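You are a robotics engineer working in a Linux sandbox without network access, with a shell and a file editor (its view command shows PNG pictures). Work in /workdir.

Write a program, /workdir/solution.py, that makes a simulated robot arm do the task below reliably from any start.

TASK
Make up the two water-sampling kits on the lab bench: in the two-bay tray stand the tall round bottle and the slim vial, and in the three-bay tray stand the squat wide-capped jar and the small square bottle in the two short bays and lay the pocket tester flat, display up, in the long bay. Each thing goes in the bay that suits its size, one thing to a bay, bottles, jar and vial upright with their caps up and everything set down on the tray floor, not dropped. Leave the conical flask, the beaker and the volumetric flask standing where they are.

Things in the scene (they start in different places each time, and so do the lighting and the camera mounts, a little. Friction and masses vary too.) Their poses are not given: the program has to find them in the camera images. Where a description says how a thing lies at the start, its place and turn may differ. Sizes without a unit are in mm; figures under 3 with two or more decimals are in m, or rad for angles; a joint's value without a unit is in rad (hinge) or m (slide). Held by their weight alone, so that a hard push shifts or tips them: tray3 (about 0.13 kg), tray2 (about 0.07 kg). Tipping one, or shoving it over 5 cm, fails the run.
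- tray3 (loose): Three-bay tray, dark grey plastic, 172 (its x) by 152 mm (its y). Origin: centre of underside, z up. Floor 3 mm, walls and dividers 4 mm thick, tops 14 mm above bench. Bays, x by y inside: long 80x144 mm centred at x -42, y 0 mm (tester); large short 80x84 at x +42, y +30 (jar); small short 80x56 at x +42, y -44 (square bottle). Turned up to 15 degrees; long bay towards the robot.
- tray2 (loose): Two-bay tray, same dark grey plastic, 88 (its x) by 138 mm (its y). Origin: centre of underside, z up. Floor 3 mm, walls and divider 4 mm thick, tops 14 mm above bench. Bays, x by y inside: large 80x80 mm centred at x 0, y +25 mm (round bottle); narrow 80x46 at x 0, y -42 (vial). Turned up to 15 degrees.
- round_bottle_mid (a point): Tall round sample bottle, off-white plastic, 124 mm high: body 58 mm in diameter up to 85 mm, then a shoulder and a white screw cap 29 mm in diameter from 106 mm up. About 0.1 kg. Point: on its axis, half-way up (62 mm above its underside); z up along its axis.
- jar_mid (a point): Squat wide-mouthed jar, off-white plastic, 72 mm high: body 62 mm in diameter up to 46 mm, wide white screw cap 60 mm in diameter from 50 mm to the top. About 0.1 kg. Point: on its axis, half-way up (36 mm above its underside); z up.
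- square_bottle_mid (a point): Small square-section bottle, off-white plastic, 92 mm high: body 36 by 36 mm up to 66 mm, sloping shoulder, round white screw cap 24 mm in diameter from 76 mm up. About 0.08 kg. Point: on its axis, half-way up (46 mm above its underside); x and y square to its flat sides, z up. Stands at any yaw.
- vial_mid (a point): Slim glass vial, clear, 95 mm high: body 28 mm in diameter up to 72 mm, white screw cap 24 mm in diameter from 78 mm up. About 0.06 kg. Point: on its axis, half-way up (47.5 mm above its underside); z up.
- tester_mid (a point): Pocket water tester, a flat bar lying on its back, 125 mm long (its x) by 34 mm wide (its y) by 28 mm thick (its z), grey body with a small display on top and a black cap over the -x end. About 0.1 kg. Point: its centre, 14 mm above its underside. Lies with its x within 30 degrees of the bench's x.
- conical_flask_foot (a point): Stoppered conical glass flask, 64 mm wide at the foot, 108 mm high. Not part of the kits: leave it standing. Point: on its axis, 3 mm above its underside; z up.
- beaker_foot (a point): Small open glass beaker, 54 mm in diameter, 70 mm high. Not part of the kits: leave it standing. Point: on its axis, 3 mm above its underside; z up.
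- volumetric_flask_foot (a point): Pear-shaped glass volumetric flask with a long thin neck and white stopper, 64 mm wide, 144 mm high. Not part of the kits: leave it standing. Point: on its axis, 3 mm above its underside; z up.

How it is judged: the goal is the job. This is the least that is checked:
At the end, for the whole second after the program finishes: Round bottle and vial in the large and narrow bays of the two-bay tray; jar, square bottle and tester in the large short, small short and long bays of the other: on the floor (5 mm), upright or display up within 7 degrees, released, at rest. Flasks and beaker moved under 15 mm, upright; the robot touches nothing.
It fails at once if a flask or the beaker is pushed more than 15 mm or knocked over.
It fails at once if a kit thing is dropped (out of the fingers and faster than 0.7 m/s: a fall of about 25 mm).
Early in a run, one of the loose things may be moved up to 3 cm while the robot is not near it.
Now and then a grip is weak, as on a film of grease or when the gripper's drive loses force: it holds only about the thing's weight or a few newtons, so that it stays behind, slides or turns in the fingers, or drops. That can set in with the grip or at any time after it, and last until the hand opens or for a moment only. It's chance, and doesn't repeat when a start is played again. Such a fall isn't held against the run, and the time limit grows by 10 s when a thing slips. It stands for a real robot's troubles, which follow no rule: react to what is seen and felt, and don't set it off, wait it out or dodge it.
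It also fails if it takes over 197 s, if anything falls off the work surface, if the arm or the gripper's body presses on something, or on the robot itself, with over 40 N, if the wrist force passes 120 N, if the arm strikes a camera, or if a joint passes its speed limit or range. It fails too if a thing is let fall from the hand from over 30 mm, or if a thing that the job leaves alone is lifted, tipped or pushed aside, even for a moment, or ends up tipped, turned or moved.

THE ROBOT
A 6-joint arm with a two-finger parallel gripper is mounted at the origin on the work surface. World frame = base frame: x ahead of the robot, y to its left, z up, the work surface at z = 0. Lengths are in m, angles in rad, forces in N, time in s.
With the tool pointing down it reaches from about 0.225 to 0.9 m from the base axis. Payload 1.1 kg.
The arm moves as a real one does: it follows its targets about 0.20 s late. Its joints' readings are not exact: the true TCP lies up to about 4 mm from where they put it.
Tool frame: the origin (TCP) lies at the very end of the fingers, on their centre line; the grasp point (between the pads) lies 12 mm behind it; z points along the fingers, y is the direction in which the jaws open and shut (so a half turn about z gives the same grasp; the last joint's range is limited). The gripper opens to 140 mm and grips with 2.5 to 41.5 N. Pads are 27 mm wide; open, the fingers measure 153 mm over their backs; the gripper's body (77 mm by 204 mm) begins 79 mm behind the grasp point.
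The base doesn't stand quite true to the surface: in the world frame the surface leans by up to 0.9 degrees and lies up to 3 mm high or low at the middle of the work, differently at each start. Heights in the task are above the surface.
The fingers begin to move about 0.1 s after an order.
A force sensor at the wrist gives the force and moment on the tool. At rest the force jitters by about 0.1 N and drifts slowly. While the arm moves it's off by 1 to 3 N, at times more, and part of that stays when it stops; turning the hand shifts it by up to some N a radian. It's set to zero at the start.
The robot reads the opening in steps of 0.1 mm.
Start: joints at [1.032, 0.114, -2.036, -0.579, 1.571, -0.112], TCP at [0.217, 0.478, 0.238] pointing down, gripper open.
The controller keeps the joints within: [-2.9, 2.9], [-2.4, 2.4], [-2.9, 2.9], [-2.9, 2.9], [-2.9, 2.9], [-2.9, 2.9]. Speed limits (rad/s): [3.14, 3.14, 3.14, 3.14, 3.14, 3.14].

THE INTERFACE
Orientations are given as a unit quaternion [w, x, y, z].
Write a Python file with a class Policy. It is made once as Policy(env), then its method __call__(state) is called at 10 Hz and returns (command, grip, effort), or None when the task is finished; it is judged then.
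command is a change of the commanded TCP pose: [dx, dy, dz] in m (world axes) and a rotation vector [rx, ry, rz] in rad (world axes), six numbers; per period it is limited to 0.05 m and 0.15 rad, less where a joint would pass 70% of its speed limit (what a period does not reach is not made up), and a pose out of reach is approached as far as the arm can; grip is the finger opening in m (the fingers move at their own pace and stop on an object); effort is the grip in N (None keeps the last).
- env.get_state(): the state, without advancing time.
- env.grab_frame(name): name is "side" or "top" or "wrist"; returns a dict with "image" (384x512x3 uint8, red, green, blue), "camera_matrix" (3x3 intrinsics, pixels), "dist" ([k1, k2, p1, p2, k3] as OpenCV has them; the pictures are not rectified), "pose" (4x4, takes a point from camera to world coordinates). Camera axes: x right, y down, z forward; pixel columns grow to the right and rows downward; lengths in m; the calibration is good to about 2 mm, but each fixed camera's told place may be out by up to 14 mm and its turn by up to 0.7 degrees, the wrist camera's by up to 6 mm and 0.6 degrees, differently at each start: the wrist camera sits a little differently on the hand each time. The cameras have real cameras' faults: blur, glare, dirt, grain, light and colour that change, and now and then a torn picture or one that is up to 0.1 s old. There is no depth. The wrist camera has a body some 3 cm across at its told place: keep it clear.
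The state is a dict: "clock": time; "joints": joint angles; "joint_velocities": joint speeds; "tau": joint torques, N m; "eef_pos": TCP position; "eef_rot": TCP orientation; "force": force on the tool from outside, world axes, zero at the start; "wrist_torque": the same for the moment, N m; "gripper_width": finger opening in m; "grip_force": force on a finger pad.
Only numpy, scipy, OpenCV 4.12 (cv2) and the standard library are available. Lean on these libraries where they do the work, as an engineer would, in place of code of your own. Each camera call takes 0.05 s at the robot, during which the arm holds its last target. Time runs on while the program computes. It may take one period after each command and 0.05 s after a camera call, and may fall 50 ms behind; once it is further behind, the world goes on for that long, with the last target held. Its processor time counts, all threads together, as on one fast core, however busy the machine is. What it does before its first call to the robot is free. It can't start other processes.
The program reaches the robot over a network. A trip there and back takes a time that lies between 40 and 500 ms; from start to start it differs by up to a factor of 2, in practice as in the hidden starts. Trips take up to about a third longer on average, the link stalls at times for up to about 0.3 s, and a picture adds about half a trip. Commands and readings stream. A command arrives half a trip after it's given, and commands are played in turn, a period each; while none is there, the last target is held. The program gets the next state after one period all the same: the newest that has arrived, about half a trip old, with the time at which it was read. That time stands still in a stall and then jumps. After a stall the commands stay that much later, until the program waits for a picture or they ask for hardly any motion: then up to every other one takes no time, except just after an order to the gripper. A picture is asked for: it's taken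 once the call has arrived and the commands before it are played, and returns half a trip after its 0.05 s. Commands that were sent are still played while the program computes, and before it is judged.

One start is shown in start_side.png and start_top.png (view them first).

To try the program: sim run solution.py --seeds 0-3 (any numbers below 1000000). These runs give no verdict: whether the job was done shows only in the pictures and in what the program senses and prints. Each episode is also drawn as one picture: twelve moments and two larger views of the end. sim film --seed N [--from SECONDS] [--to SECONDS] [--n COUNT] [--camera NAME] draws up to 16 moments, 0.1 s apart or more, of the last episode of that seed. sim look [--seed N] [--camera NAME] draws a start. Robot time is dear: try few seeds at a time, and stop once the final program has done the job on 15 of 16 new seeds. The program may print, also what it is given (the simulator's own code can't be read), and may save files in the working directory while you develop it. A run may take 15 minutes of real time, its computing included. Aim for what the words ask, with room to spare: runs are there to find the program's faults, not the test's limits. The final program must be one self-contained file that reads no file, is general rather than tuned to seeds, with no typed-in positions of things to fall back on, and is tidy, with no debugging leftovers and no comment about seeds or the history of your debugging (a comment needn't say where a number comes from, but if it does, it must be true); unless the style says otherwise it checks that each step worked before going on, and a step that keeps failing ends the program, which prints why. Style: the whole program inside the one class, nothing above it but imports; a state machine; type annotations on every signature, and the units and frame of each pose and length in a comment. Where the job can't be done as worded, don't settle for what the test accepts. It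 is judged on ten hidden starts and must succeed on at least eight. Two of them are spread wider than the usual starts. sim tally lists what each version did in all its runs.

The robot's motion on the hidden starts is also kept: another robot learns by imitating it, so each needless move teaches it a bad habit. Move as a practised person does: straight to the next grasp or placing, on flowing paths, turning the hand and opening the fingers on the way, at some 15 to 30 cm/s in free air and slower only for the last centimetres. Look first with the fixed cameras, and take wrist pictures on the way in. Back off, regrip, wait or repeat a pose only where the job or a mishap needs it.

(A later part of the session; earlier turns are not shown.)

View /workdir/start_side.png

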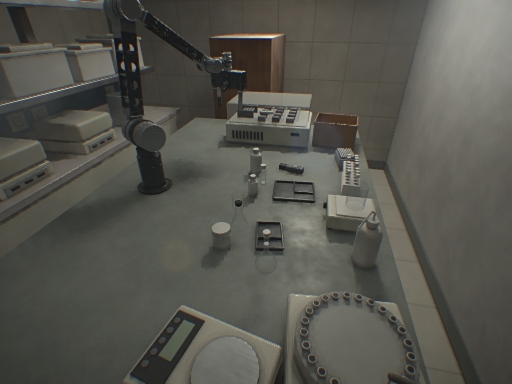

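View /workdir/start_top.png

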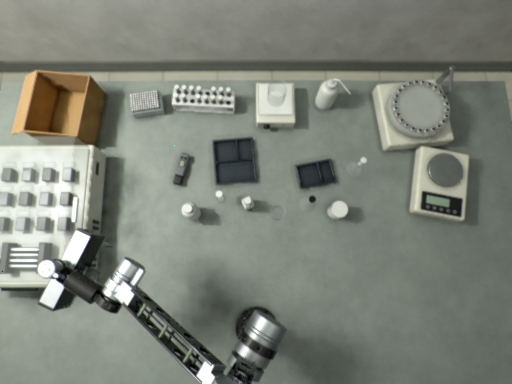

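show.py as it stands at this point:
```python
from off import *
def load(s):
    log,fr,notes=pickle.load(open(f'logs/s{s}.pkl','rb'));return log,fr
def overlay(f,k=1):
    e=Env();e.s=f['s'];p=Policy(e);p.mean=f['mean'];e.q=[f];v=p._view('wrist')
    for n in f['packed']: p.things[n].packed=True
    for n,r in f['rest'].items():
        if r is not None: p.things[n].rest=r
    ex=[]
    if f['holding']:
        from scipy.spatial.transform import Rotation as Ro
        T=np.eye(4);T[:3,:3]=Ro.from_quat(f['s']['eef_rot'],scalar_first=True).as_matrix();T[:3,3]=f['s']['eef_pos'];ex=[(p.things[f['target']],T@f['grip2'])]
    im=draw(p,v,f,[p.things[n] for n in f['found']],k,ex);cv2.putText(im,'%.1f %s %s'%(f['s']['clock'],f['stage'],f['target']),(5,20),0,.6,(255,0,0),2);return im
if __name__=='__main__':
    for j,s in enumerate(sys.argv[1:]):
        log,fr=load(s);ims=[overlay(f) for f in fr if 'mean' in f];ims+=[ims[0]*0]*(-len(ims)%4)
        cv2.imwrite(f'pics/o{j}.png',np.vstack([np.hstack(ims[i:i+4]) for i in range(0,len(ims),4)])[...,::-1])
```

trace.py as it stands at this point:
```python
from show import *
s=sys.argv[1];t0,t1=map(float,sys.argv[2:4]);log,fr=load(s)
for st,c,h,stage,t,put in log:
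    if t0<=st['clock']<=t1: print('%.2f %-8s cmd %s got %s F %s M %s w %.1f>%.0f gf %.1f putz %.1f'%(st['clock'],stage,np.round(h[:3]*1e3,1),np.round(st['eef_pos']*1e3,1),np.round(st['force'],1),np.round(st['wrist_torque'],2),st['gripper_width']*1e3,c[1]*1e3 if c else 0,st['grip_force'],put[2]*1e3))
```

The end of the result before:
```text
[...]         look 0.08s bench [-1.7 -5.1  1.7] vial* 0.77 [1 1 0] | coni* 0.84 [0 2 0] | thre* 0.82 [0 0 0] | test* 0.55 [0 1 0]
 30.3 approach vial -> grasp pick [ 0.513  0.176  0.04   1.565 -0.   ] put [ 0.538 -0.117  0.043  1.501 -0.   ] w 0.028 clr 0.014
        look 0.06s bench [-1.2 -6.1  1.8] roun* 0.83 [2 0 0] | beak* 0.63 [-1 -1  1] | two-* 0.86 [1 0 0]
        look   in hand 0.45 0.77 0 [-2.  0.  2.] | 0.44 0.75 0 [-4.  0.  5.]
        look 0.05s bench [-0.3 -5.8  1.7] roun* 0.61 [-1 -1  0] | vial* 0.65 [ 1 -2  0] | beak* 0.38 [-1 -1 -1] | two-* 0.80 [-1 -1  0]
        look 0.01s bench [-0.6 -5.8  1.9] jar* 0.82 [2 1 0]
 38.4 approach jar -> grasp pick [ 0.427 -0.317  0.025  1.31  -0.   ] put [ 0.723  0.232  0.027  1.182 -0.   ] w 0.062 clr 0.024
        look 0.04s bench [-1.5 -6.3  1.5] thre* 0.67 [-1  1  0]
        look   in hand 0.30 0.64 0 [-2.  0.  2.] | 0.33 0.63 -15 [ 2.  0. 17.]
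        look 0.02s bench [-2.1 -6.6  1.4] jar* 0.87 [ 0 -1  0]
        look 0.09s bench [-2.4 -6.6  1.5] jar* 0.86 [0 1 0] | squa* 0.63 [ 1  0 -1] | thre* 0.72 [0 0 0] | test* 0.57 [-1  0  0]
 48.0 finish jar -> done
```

```bash
cd /workdir; cat > scan.py <<'E'
from show import *
from itertools import groupby
for s in sys.argv[1:]:
    log,fr=load(s);out=[]
    for (stage,t),g in groupby(enumerate(log),lambda x:(x[1][3],x[1][4])):
        g=list(g);L=[l for _,l in g]
        if stage=='carry':
            w=[l[0]['gripper_width']*1e3 for l in L];gf=[l[0]['grip_force'] for l in L]
            out.append('%s@%.0f w%.1f'%(t[:4],L[0][0]['clock'],w[0])+(' WIDTH>%.1f'%min(w) if np.ptp(w)>.7 else '')+(' GF %.1f'%min(gf) if min(gf)<15 else ''))
        if stage=='set_down':
            i=g[-1][0];gf=min(l[0]['grip_force'] for l in L)
            out[-1]+=' dz%.1f F%.0f'%((L[-1][0]['eef_pos'][2]-L[-1][5][2])*1e3,max(l[0]['force'][2] for l in log[i-3:i+6]))+(' GF2 %.1f'%gf if gf<15 else '')
        if stage in('recover','search'): out.append(stage.upper())
    print(s,' | '.join(out))
E
python3 scan.py 1 2 3 4 5 6 7 8
cat > ends.py <<'E'
import sys,glob,cv2,numpy as np,os
ims=[]
for s in sys.argv[1:]:
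    f=max(glob.glob(f'pics/film_*_{s}.png'),key=os.path.getmtime);im=cv2.imread(f)[675:]
    im=np.hstack([cv2.resize(im[:,:600],(480,360)),cv2.resize(im[70:290,730:1060],(540,360),interpolation=cv2.INTER_CUBIC)]);cv2.putText(im,s,(490,30),0,1,(0,0,255),2);ims.append(im)
ims+=[ims[0]*0]*(len(ims)%2)
cv2.imwrite('pics/ends.png',np.vstack([np.hstack(ims[i:i+2]) for i in range(0,len(ims),2)]))
E
python3 ends.py 3 4 5 6 7 8
```

View /workdir/pics/ends.png

```text
1 roun@6 w57.7 dz0.6 F14 | vial@14 w27.4 dz-0.0 F18 | jar@26 w61.2 dz0.8 F14 | squa@35 w36.5 dz0.6 F12 | SEARCH
2 squa@7 w36.0 dz-1.9 F8 | vial@15 w27.4 dz2.8 F13 | roun@24 w57.8 dz1.6 F13 | jar@36 w61.2 dz1.4 F13 | SEARCH
3 test@7 w33.9 dz-3.8 F19 | vial@17 w27.4 GF 2.3 dz6.9 F16 | roun@24 w57.6 dz1.9 F11 | jar@33 w61.7 dz-0.1 F15 | squa@41 w36.0 dz-0.7 F14
4 squa@8 w36.0 dz-0.5 F8 | vial@16 w27.4 dz1.4 F9 | roun@23 w57.7 dz0.8 F11 | test@32 w33.9 dz1.8 F8 | jar@41 w61.3 GF 7.3 dz4.1 F9
5 roun@6 w57.2 dz1.2 F8 | jar@14 w61.2 dz0.5 F10 | squa@22 w36.1 dz1.0 F12 | test@31 w33.9 dz0.8 F16 | vial@38 w27.2 dz0.1 F10
6 roun@7 w57.7 dz5.8 F10 | vial@16 w27.4 dz1.1 F11 | jar@24 w61.3 dz0.5 F11 | test@33 w33.9 dz2.4 F11 | squa@41 w36.1 dz0.5 F11
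7 roun@6 w57.7 dz2.2 F11 | squa@15 w36.0 dz0.2 F11 | jar@23 w61.1 dz1.3 F13 | test@31 w33.9 dz1.7 F17 | vial@39 w27.5 dz1.3 F16
8 roun@6 w57.7 dz1.1 F17 | squa@15 w36.1 dz-1.3 F10 | test@25 w33.9 dz0.9 F11 | vial@34 w27.4 dz2.0 F15 | jar@42 w61.1 dz0.7 F9
```

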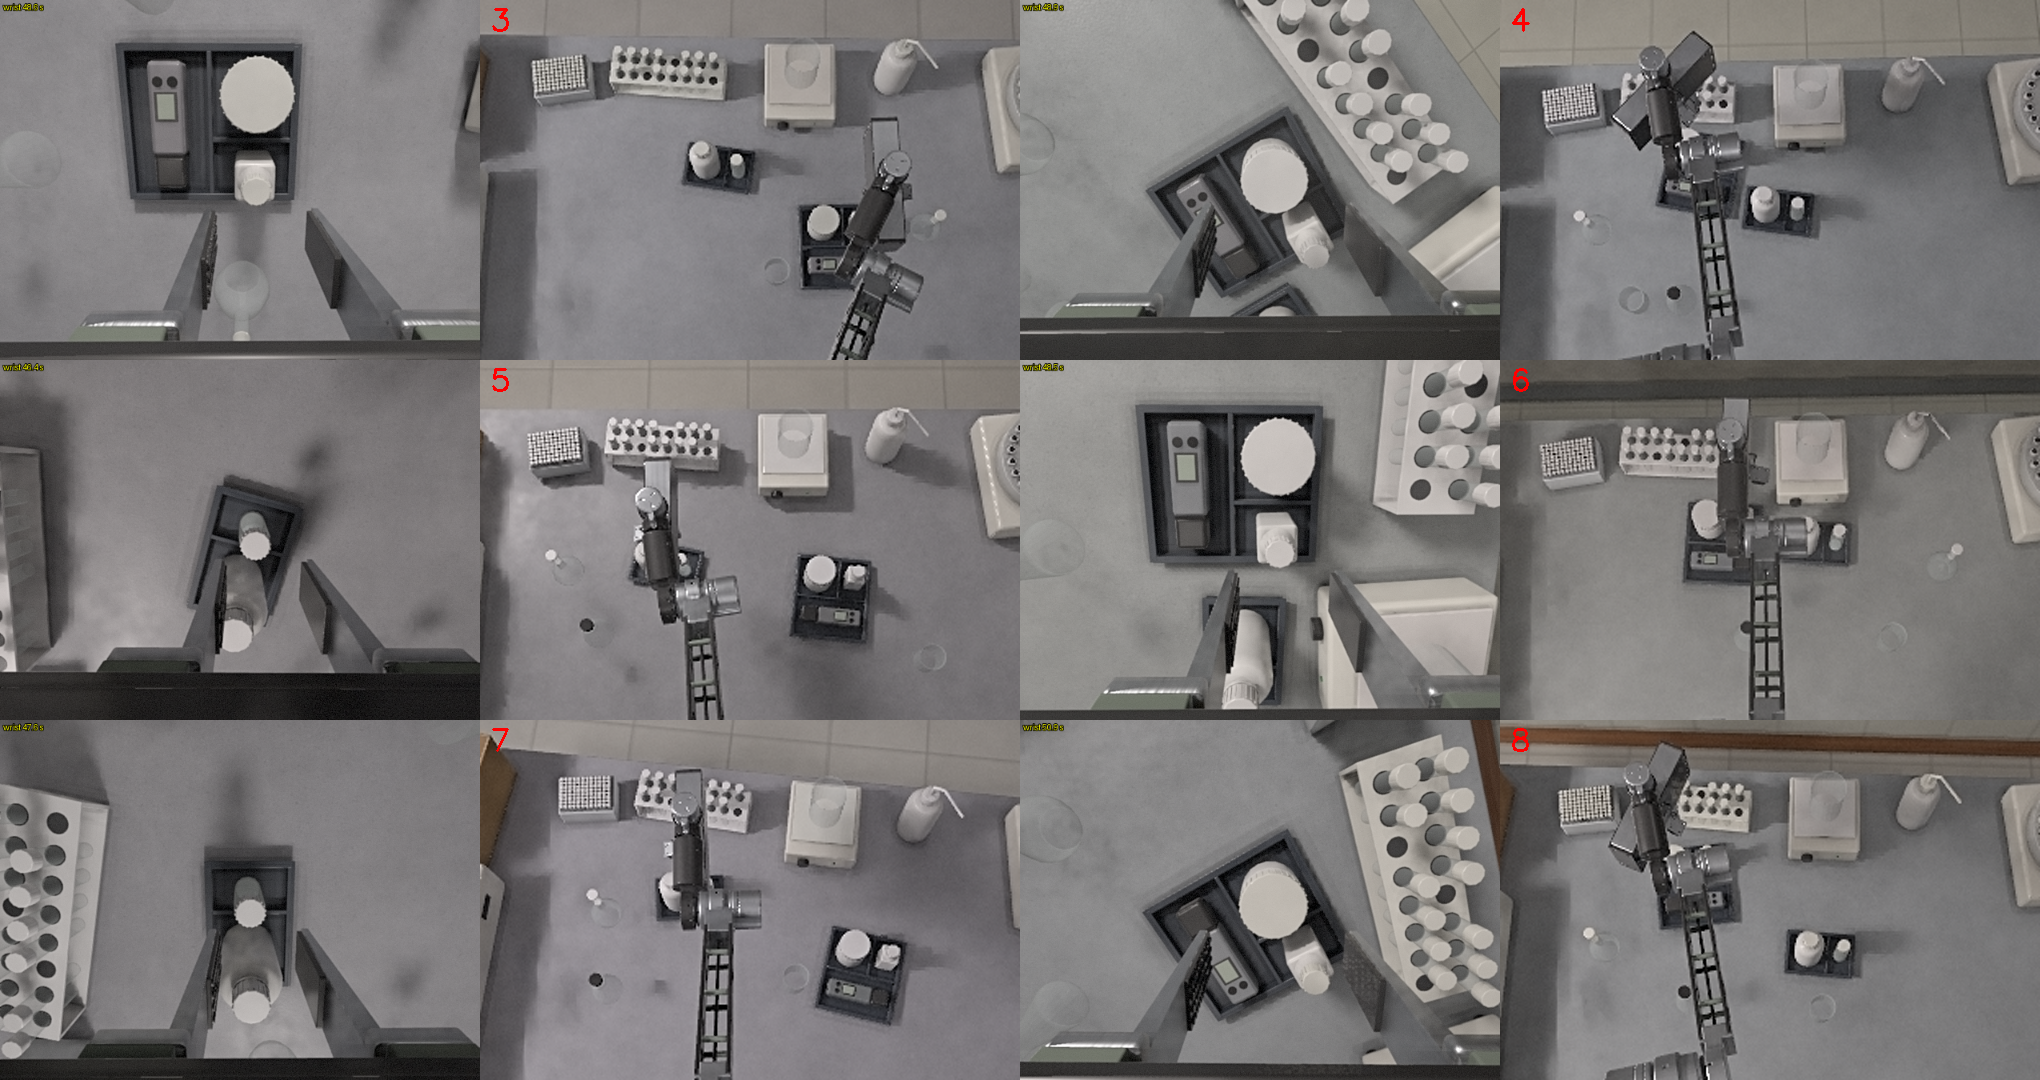

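```bash
cd /workdir; python3 trace.py 3 16.6 19.3 | cut -c1-170; echo; python3 trace.py 4 40.3 43.5| cut -c1-170; python3 - <<'E'
from show import *
log,fr=load(4)
a=[f for f in fr if f['name']=='wrist'];sel=[a[2],a[-3],a[-1]]
log,fr=load(6);a=[f for f in fr if f['name']=='wrist'];sel+=[a[2],a[-3],a[-1]]
pickle.dump(sel,open('/tmp/sel.pkl','wb'))
ims=[cv2.resize(f['image'],None,fx=1.25,fy=1.25) for f in sel]
cv2.imwrite('pics/o0.png',np.vstack([np.hstack(ims[:3]),np.hstack(ims[3:])])[...,::-1])
E
```

View /workdir/pics/o0.png

```text
16.67 carry    cmd [ 372.2 -346.6   60.8] got [ 372.6 -346.8   41.8] F [-0.8  0.5  3.1] M [0.18 0.21 0.  ] w 27.4>0 gf 18.0 putz 40.0
16.77 carry    cmd [ 373.5 -344.7   77.7] got [ 372.5 -346.6   41.5] F [-0.  -0.1 -0.1] M [-0.03 -0.02 -0.01] w 27.5>0 gf 3.2 putz 40.0
16.87 carry    cmd [ 378.9 -337.1   86.5] got [ 372.1 -346.1   41.8] F [ 0.1  0.3 -1.4] M [-0.01 -0.03  0.01] w 27.6>0 gf 2.3 putz 40.0
16.97 carry    cmd [ 389.7 -321.8   88.4] got [ 370.9 -344.8   46.9] F [-0.2  0.4 -0.7] M [0.01 0.   0.  ] w 27.4>0 gf 18.0 putz 40.0
17.07 carry    cmd [ 404.5 -300.9   88.4] got [ 371.6 -344.5   59.5] F [-0.6  0.6 -0.1] M [-0.02  0.02 -0.  ] w 27.4>0 gf 18.0 putz 40.0
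17.17 carry    cmd [ 420.7 -278.    88.4] got [ 374.5 -342.3   73.5] F [ 0.2  0.3 -1.9] M [-0.04  0.01  0.  ] w 27.4>0 gf 18.0 putz 40.0
17.27 carry    cmd [ 436.9 -255.2   88.4] got [ 380.7 -334.7   82.8] F [ 0.3 -1.6 -2.1] M [-0.06  0.03  0.01] w 27.4>0 gf 18.0 putz 40.0
17.37 carry    cmd [ 453.1 -232.4   88.4] got [ 391.4 -321.1   87.1] F [ 0.2 -2.3 -1.3] M [-0.02  0.02  0.  ] w 27.4>0 gf 18.0 putz 40.0
17.47 carry    cmd [ 469.3 -209.5   88.4] got [ 405.1 -302.5   88.4] F [ 0.7 -1.3 -1.7] M [-0.01 -0.03  0.  ] w 27.4>0 gf 18.0 putz 40.0
17.57 carry    cmd [ 485.5 -186.7   88.4] got [ 419.9 -280.7   88.5] F [-1.1  0.3 -0.7] M [-0.01 -0.01 -0.  ] w 27.4>0 gf 18.0 putz 40.0
17.67 carry    cmd [ 501.7 -163.8   88.4] got [ 435.2 -257.9   88.6] F [ 0.8 -1.8 -0.5] M [ 0.    0.01 -0.  ] w 27.4>0 gf 18.0 putz 40.0
17.77 carry    cmd [ 517.9 -141.    88.4] got [ 451.3 -235.3   89. ] F [1.7 0.  0.1] M [ 0.02 -0.01  0.02] w 27.4>0 gf 18.0 putz 40.0
17.87 carry    cmd [ 534.1 -118.1   88.4] got [ 467.4 -212.6   89. ] F [-2.   2.3 -0.9] M [ 0.01 -0.02 -0.  ] w 27.4>0 gf 18.0 putz 40.0
17.97 carry    cmd [550.2 -95.3  88.4] got [ 483.6 -189.8   89. ] F [ 0.4 -0.8 -0.3] M [ 0.02 -0.02  0.01] w 27.4>0 gf 18.0 putz 40.0
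18.07 carry    cmd [566.4 -72.4  88.4] got [ 499.7 -167.    89. ] F [-1.  -0.3 -0.1] M [-0.   -0.02 -0.  ] w 27.4>0 gf 18.0 putz 40.0
18.17 carry    cmd [582.6 -49.6  88.4] got [ 515.8 -144.2   89. ] F [ 0.9 -3.2 -0.5] M [-0.01 -0.01 -0.01] w 27.4>0 gf 18.0 putz 40.0
18.27 carry    cmd [598.8 -26.7  88.4] got [ 532.  -121.4   89. ] F [ 0.9  1.9 -1.7] M [-0.   -0.01  0.01] w 27.4>0 gf 18.0 putz 40.0
18.37 carry    cmd [615.   -3.9  88.4] got [548.1 -98.6  89. ] F [-1.3  0.9 -0.1] M [ 0.02 -0.01  0.01] w 27.4>0 gf 18.0 putz 40.0
18.47 carry    cmd [630.2  17.5  88.4] got [564.3 -75.7  89. ] F [-0.9  1.3 -0.6] M [-0.   -0.    0.02] w 27.4>0 gf 18.0 putz 40.0
18.57 carry    cmd [642.1  34.3  88.4] got [580.4 -52.9  88.9] F [1.3 0.5 0.1] M [0.   0.   0.02] w 27.4>0 gf 18.0 putz 40.0
18.67 carry    cmd [648.9  43.9  88.4] got [596.6 -30.1  88.9] F [-1.3  0.9  0.2] M [0.02 0.   0.01] w 27.4>0 gf 18.0 putz 40.0
18.77 carry    cmd [651.3  47.3  88.4] got [612.4  -7.6  88.9] F [-0.9  0.5 -0.6] M [ 0.02 -0.03  0.01] w 27.4>0 gf 18.0 putz 40.0
18.87 carry    cmd [651.6  47.8  85. ] got [626.8  13.   88.8] F [-0.4  0.7 -0.1] M [ 0.03 -0.04 -0.01] w 27.4>0 gf 18.0 putz 40.0
18.97 carry    cmd [651.6  47.8  85. ] got [638.   29.5  88.7] F [0.6 1.6 0.4] M [ 0.06 -0.04 -0.  ] w 27.4>0 gf 18.0 putz 40.0
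19.07 set_down cmd [648.7  48.2  80. ] got [645.3  40.   88.6] F [ 1.   0.1 -0.4] M [ 0.07 -0.03  0.01] w 27.4>0 gf 18.0 putz 44.0

40.30 grasp    cmd [ 404.3 -136.5   49. ] got [ 405.6 -136.6  122.9] F [ 0.  -0.5  1.9] M [ 0.01 -0.   -0.  ] w 82.0>82 gf 0.0 putz 28.0
40.40 grasp    cmd [ 404.3 -136.5   36. ] got [ 405.5 -136.6  103.5] F [0.4 1.4 0.1] M [ 0.01 -0.    0.  ] w 82.0>82 gf 0.0 putz 28.0
40.49 grasp    cmd [ 404.3 -136.5   29.5] got [ 405.4 -136.6   85.4] F [ 0.7 -1.9 -0.7] M [ 0.01 -0.    0.  ] w 82.0>82 gf 0.0 putz 28.0
40.60 grasp    cmd [ 404.3 -136.5   27.9] got [ 405.1 -136.4   64.7] F [-0.1  0.9 -1.2] M [ 0.01 -0.01 -0.  ] w 82.0>82 gf 0.0 putz 28.0
40.70 grasp    cmd [ 404.3 -136.5   27.9] got [ 404.6 -136.1   48.5] F [-0.1 -0.2 -0.5] M [ 0.01 -0.01  0.01] w 82.0>82 gf 0.0 putz 28.0
40.80 grasp    cmd [ 404.3 -136.5   27.9] got [ 404.  -135.9   37.2] F [-0.8 -0.  -1.1] M [ 0. -0.  0.] w 82.0>0 gf 0.0 putz 28.0
40.90 grasp    cmd [ 404.3 -136.5   27.9] got [ 404.  -135.8   31.5] F [ 0.3  0.2 -0.6] M [-0. -0. -0.] w 82.0>0 gf 0.0 putz 28.0
41.00 grasp    cmd [ 404.3 -136.5   27.9] got [ 404.4 -136.1   29.9] F [-0.2  0.2 -0.1] M [ 0.01 -0.01 -0.  ] w 81.8>0 gf 0.0 putz 28.0
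41.10 grasp    cmd [ 404.3 -136.5   27.9] got [ 404.9 -136.3   29.7] F [-0.   0.1 -0.2] M [ 0.02 -0.01 -0.  ] w 66.9>0 gf 0.0 putz 28.0
41.20 carry    cmd [ 404.3 -136.5   29.6] got [ 405.  -136.3   29.6] F [-0.9  0.5  2.5] M [ 0.13  0.2  -0.01] w 61.3>0 gf 18.0 putz 28.0
41.30 carry    cmd [ 404.3 -136.5   36.3] got [ 405.2 -136.4   29.6] F [-1.1  0.5  4.6] M [ 0.15  0.32 -0.01] w 61.3>0 gf 18.0 putz 28.0
41.40 carry    cmd [ 406.  -134.9   49.6] got [ 405.3 -136.4   29.6] F [-1.  -0.2  5.6] M [0.04 0.3  0.01] w 61.3>0 gf 18.0 putz 28.0
41.50 carry    cmd [ 412.9 -128.6   67.9] got [ 404.7 -136.    29.6] F [-0.2  0.1 -1.1] M [-0.01 -0.04 -0.01] w 61.3>0 gf 18.0 putz 28.0
41.60 carry    cmd [ 426.7 -116.    87.9] got [ 403.5 -135.2   32.3] F [-1.   0.7 -1.7] M [ 0.01 -0.02  0.01] w 61.3>0 gf 18.0 putz 28.0
41.70 carry    cmd [445.7 -98.7 107.9] got [ 403.8 -133.8   40.8] F [-1.3  0.5 -1.5] M [-0.02  0.04  0.01] w 61.3>0 gf 18.0 putz 28.0
41.80 carry    cmd [466.4 -79.9 127.9] got [ 408.2 -130.3   54.7] F [-1.6  1.2 -0.9] M [-0.05  0.05 -0.01] w 61.3>0 gf 18.0 putz 28.0
41.90 carry    cmd [487.1 -61.  146.5] got [ 417.8 -122.6   72.2] F [-0.5 -0.4  0.5] M [-0.04  0.06 -0.01] w 61.3>0 gf 18.0 putz 28.0
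42.00 carry    cmd [507.8 -42.2 160.7] got [ 432.9 -110.    91.4] F [-1.3  0.   1.1] M [-0.03  0.01  0.  ] w 61.3>0 gf 18.0 putz 28.0
42.10 carry    cmd [528.5 -23.3 168.4] got [451.3 -94.  111.1] F [ 0.8 -2.9 -3.9] M [-0.01  0.01 -0.  ] w 61.3>0 gf 18.0 putz 28.0
42.20 carry    cmd [549.2  -4.4 170.9] got [471.4 -76.2 130.3] F [-0.9 -2.4 -0.7] M [-0.01 -0.01 -0.01] w 61.3>0 gf 18.0 putz 28.0
42.30 carry    cmd [569.8  14.4 171.2] got [491.9 -57.6 147.2] F [-1.  -0.2  1.2] M [-0.   -0.02  0.01] w 61.3>0 gf 18.0 putz 28.0
42.40 carry    cmd [590.5  33.3 171.2] got [512.5 -38.8 160.4] F [-0.   1.3  0.1] M [-0.01  0.01 -0.02] w 61.3>0 gf 18.0 putz 28.0
42.50 carry    cmd [611.2  52.1 171.2] got [533.  -19.9 167.9] F [-1.6  1.1  0.1] M [ 0.01  0.01 -0.01] w 61.3>0 gf 18.0 putz 28.0
42.60 carry    cmd [631.9  71.  171.2] got [553.3  -1.  170.8] F [-1.  -1.9 -1.6] M [ 0.01  0.01 -0.01] w 61.3>0 gf 18.0 putz 28.0
42.70 carry    cmd [652.6  89.9 171.2] got [573.7  17.9 171.7] F [ 1.2 -0.   0.4] M [ 0.01 -0.01 -0.  ] w 61.3>0 gf 18.0 putz 28.0
42.80 carry    cmd [673.3 108.7 171.2] got [594.2  36.8 172. ] F [ 0.4 -1.7 -1.1] M [ 0.    0.01 -0.01] w 61.3>0 gf 18.0 putz 28.0
42.90 carry    cmd [694.  127.6 171.2] got [614.9  55.7 172. ] F [ 0.   0.8 -0.4] M [ 0.02  0.02 -0.  ] w 61.3>0 gf 18.0 putz 28.0
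43.00 carry    cmd [714.  145.7 171.2] got [635.6  74.5 172.1] F [ 0.7 -0.2 -2.3] M [-0.01 -0.    0.01] w 61.2>0 gf 7.3 putz 28.0
43.10 carry    cmd [730.7 161.  166.2] got [656.3  93.4 172. ] F [-0.1  2.  -1.1] M [ 0.02  0.03 -0.01] w 61.1>0 gf 18.0 putz 28.0
43.20 carry    cmd [741.5 170.8 152.9] got [677.1 112.3 172. ] F [-2.2 -0.2 -3.1] M [ 0.03 -0.01 -0.01] w 61.1>0 gf 18.0 putz 28.0
43.30 carry    cmd [746.1 175.  141.4] got [697.4 130.8 171.8] F [-0.5 -1.9 -1.1] M [ 0.01 -0.01  0.  ] w 61.1>0 gf 18.0 putz 28.0
43.40 carry    cmd [747.1 175.9 138.2] got [716.  147.8 169.6] F [-0.1 -1.   0.3] M [ 0.06 -0.03 -0.01] w 61.1>0 gf 18.0 putz 28.0
43.50 carry    cmd [747.1 175.9 138.2] got [730.4 161.2 162. ] F [-0.3 -0.7 -0.6] M [ 0.05 -0.06  0.  ] w 61.1>0 gf 18.0 putz 28.0
```

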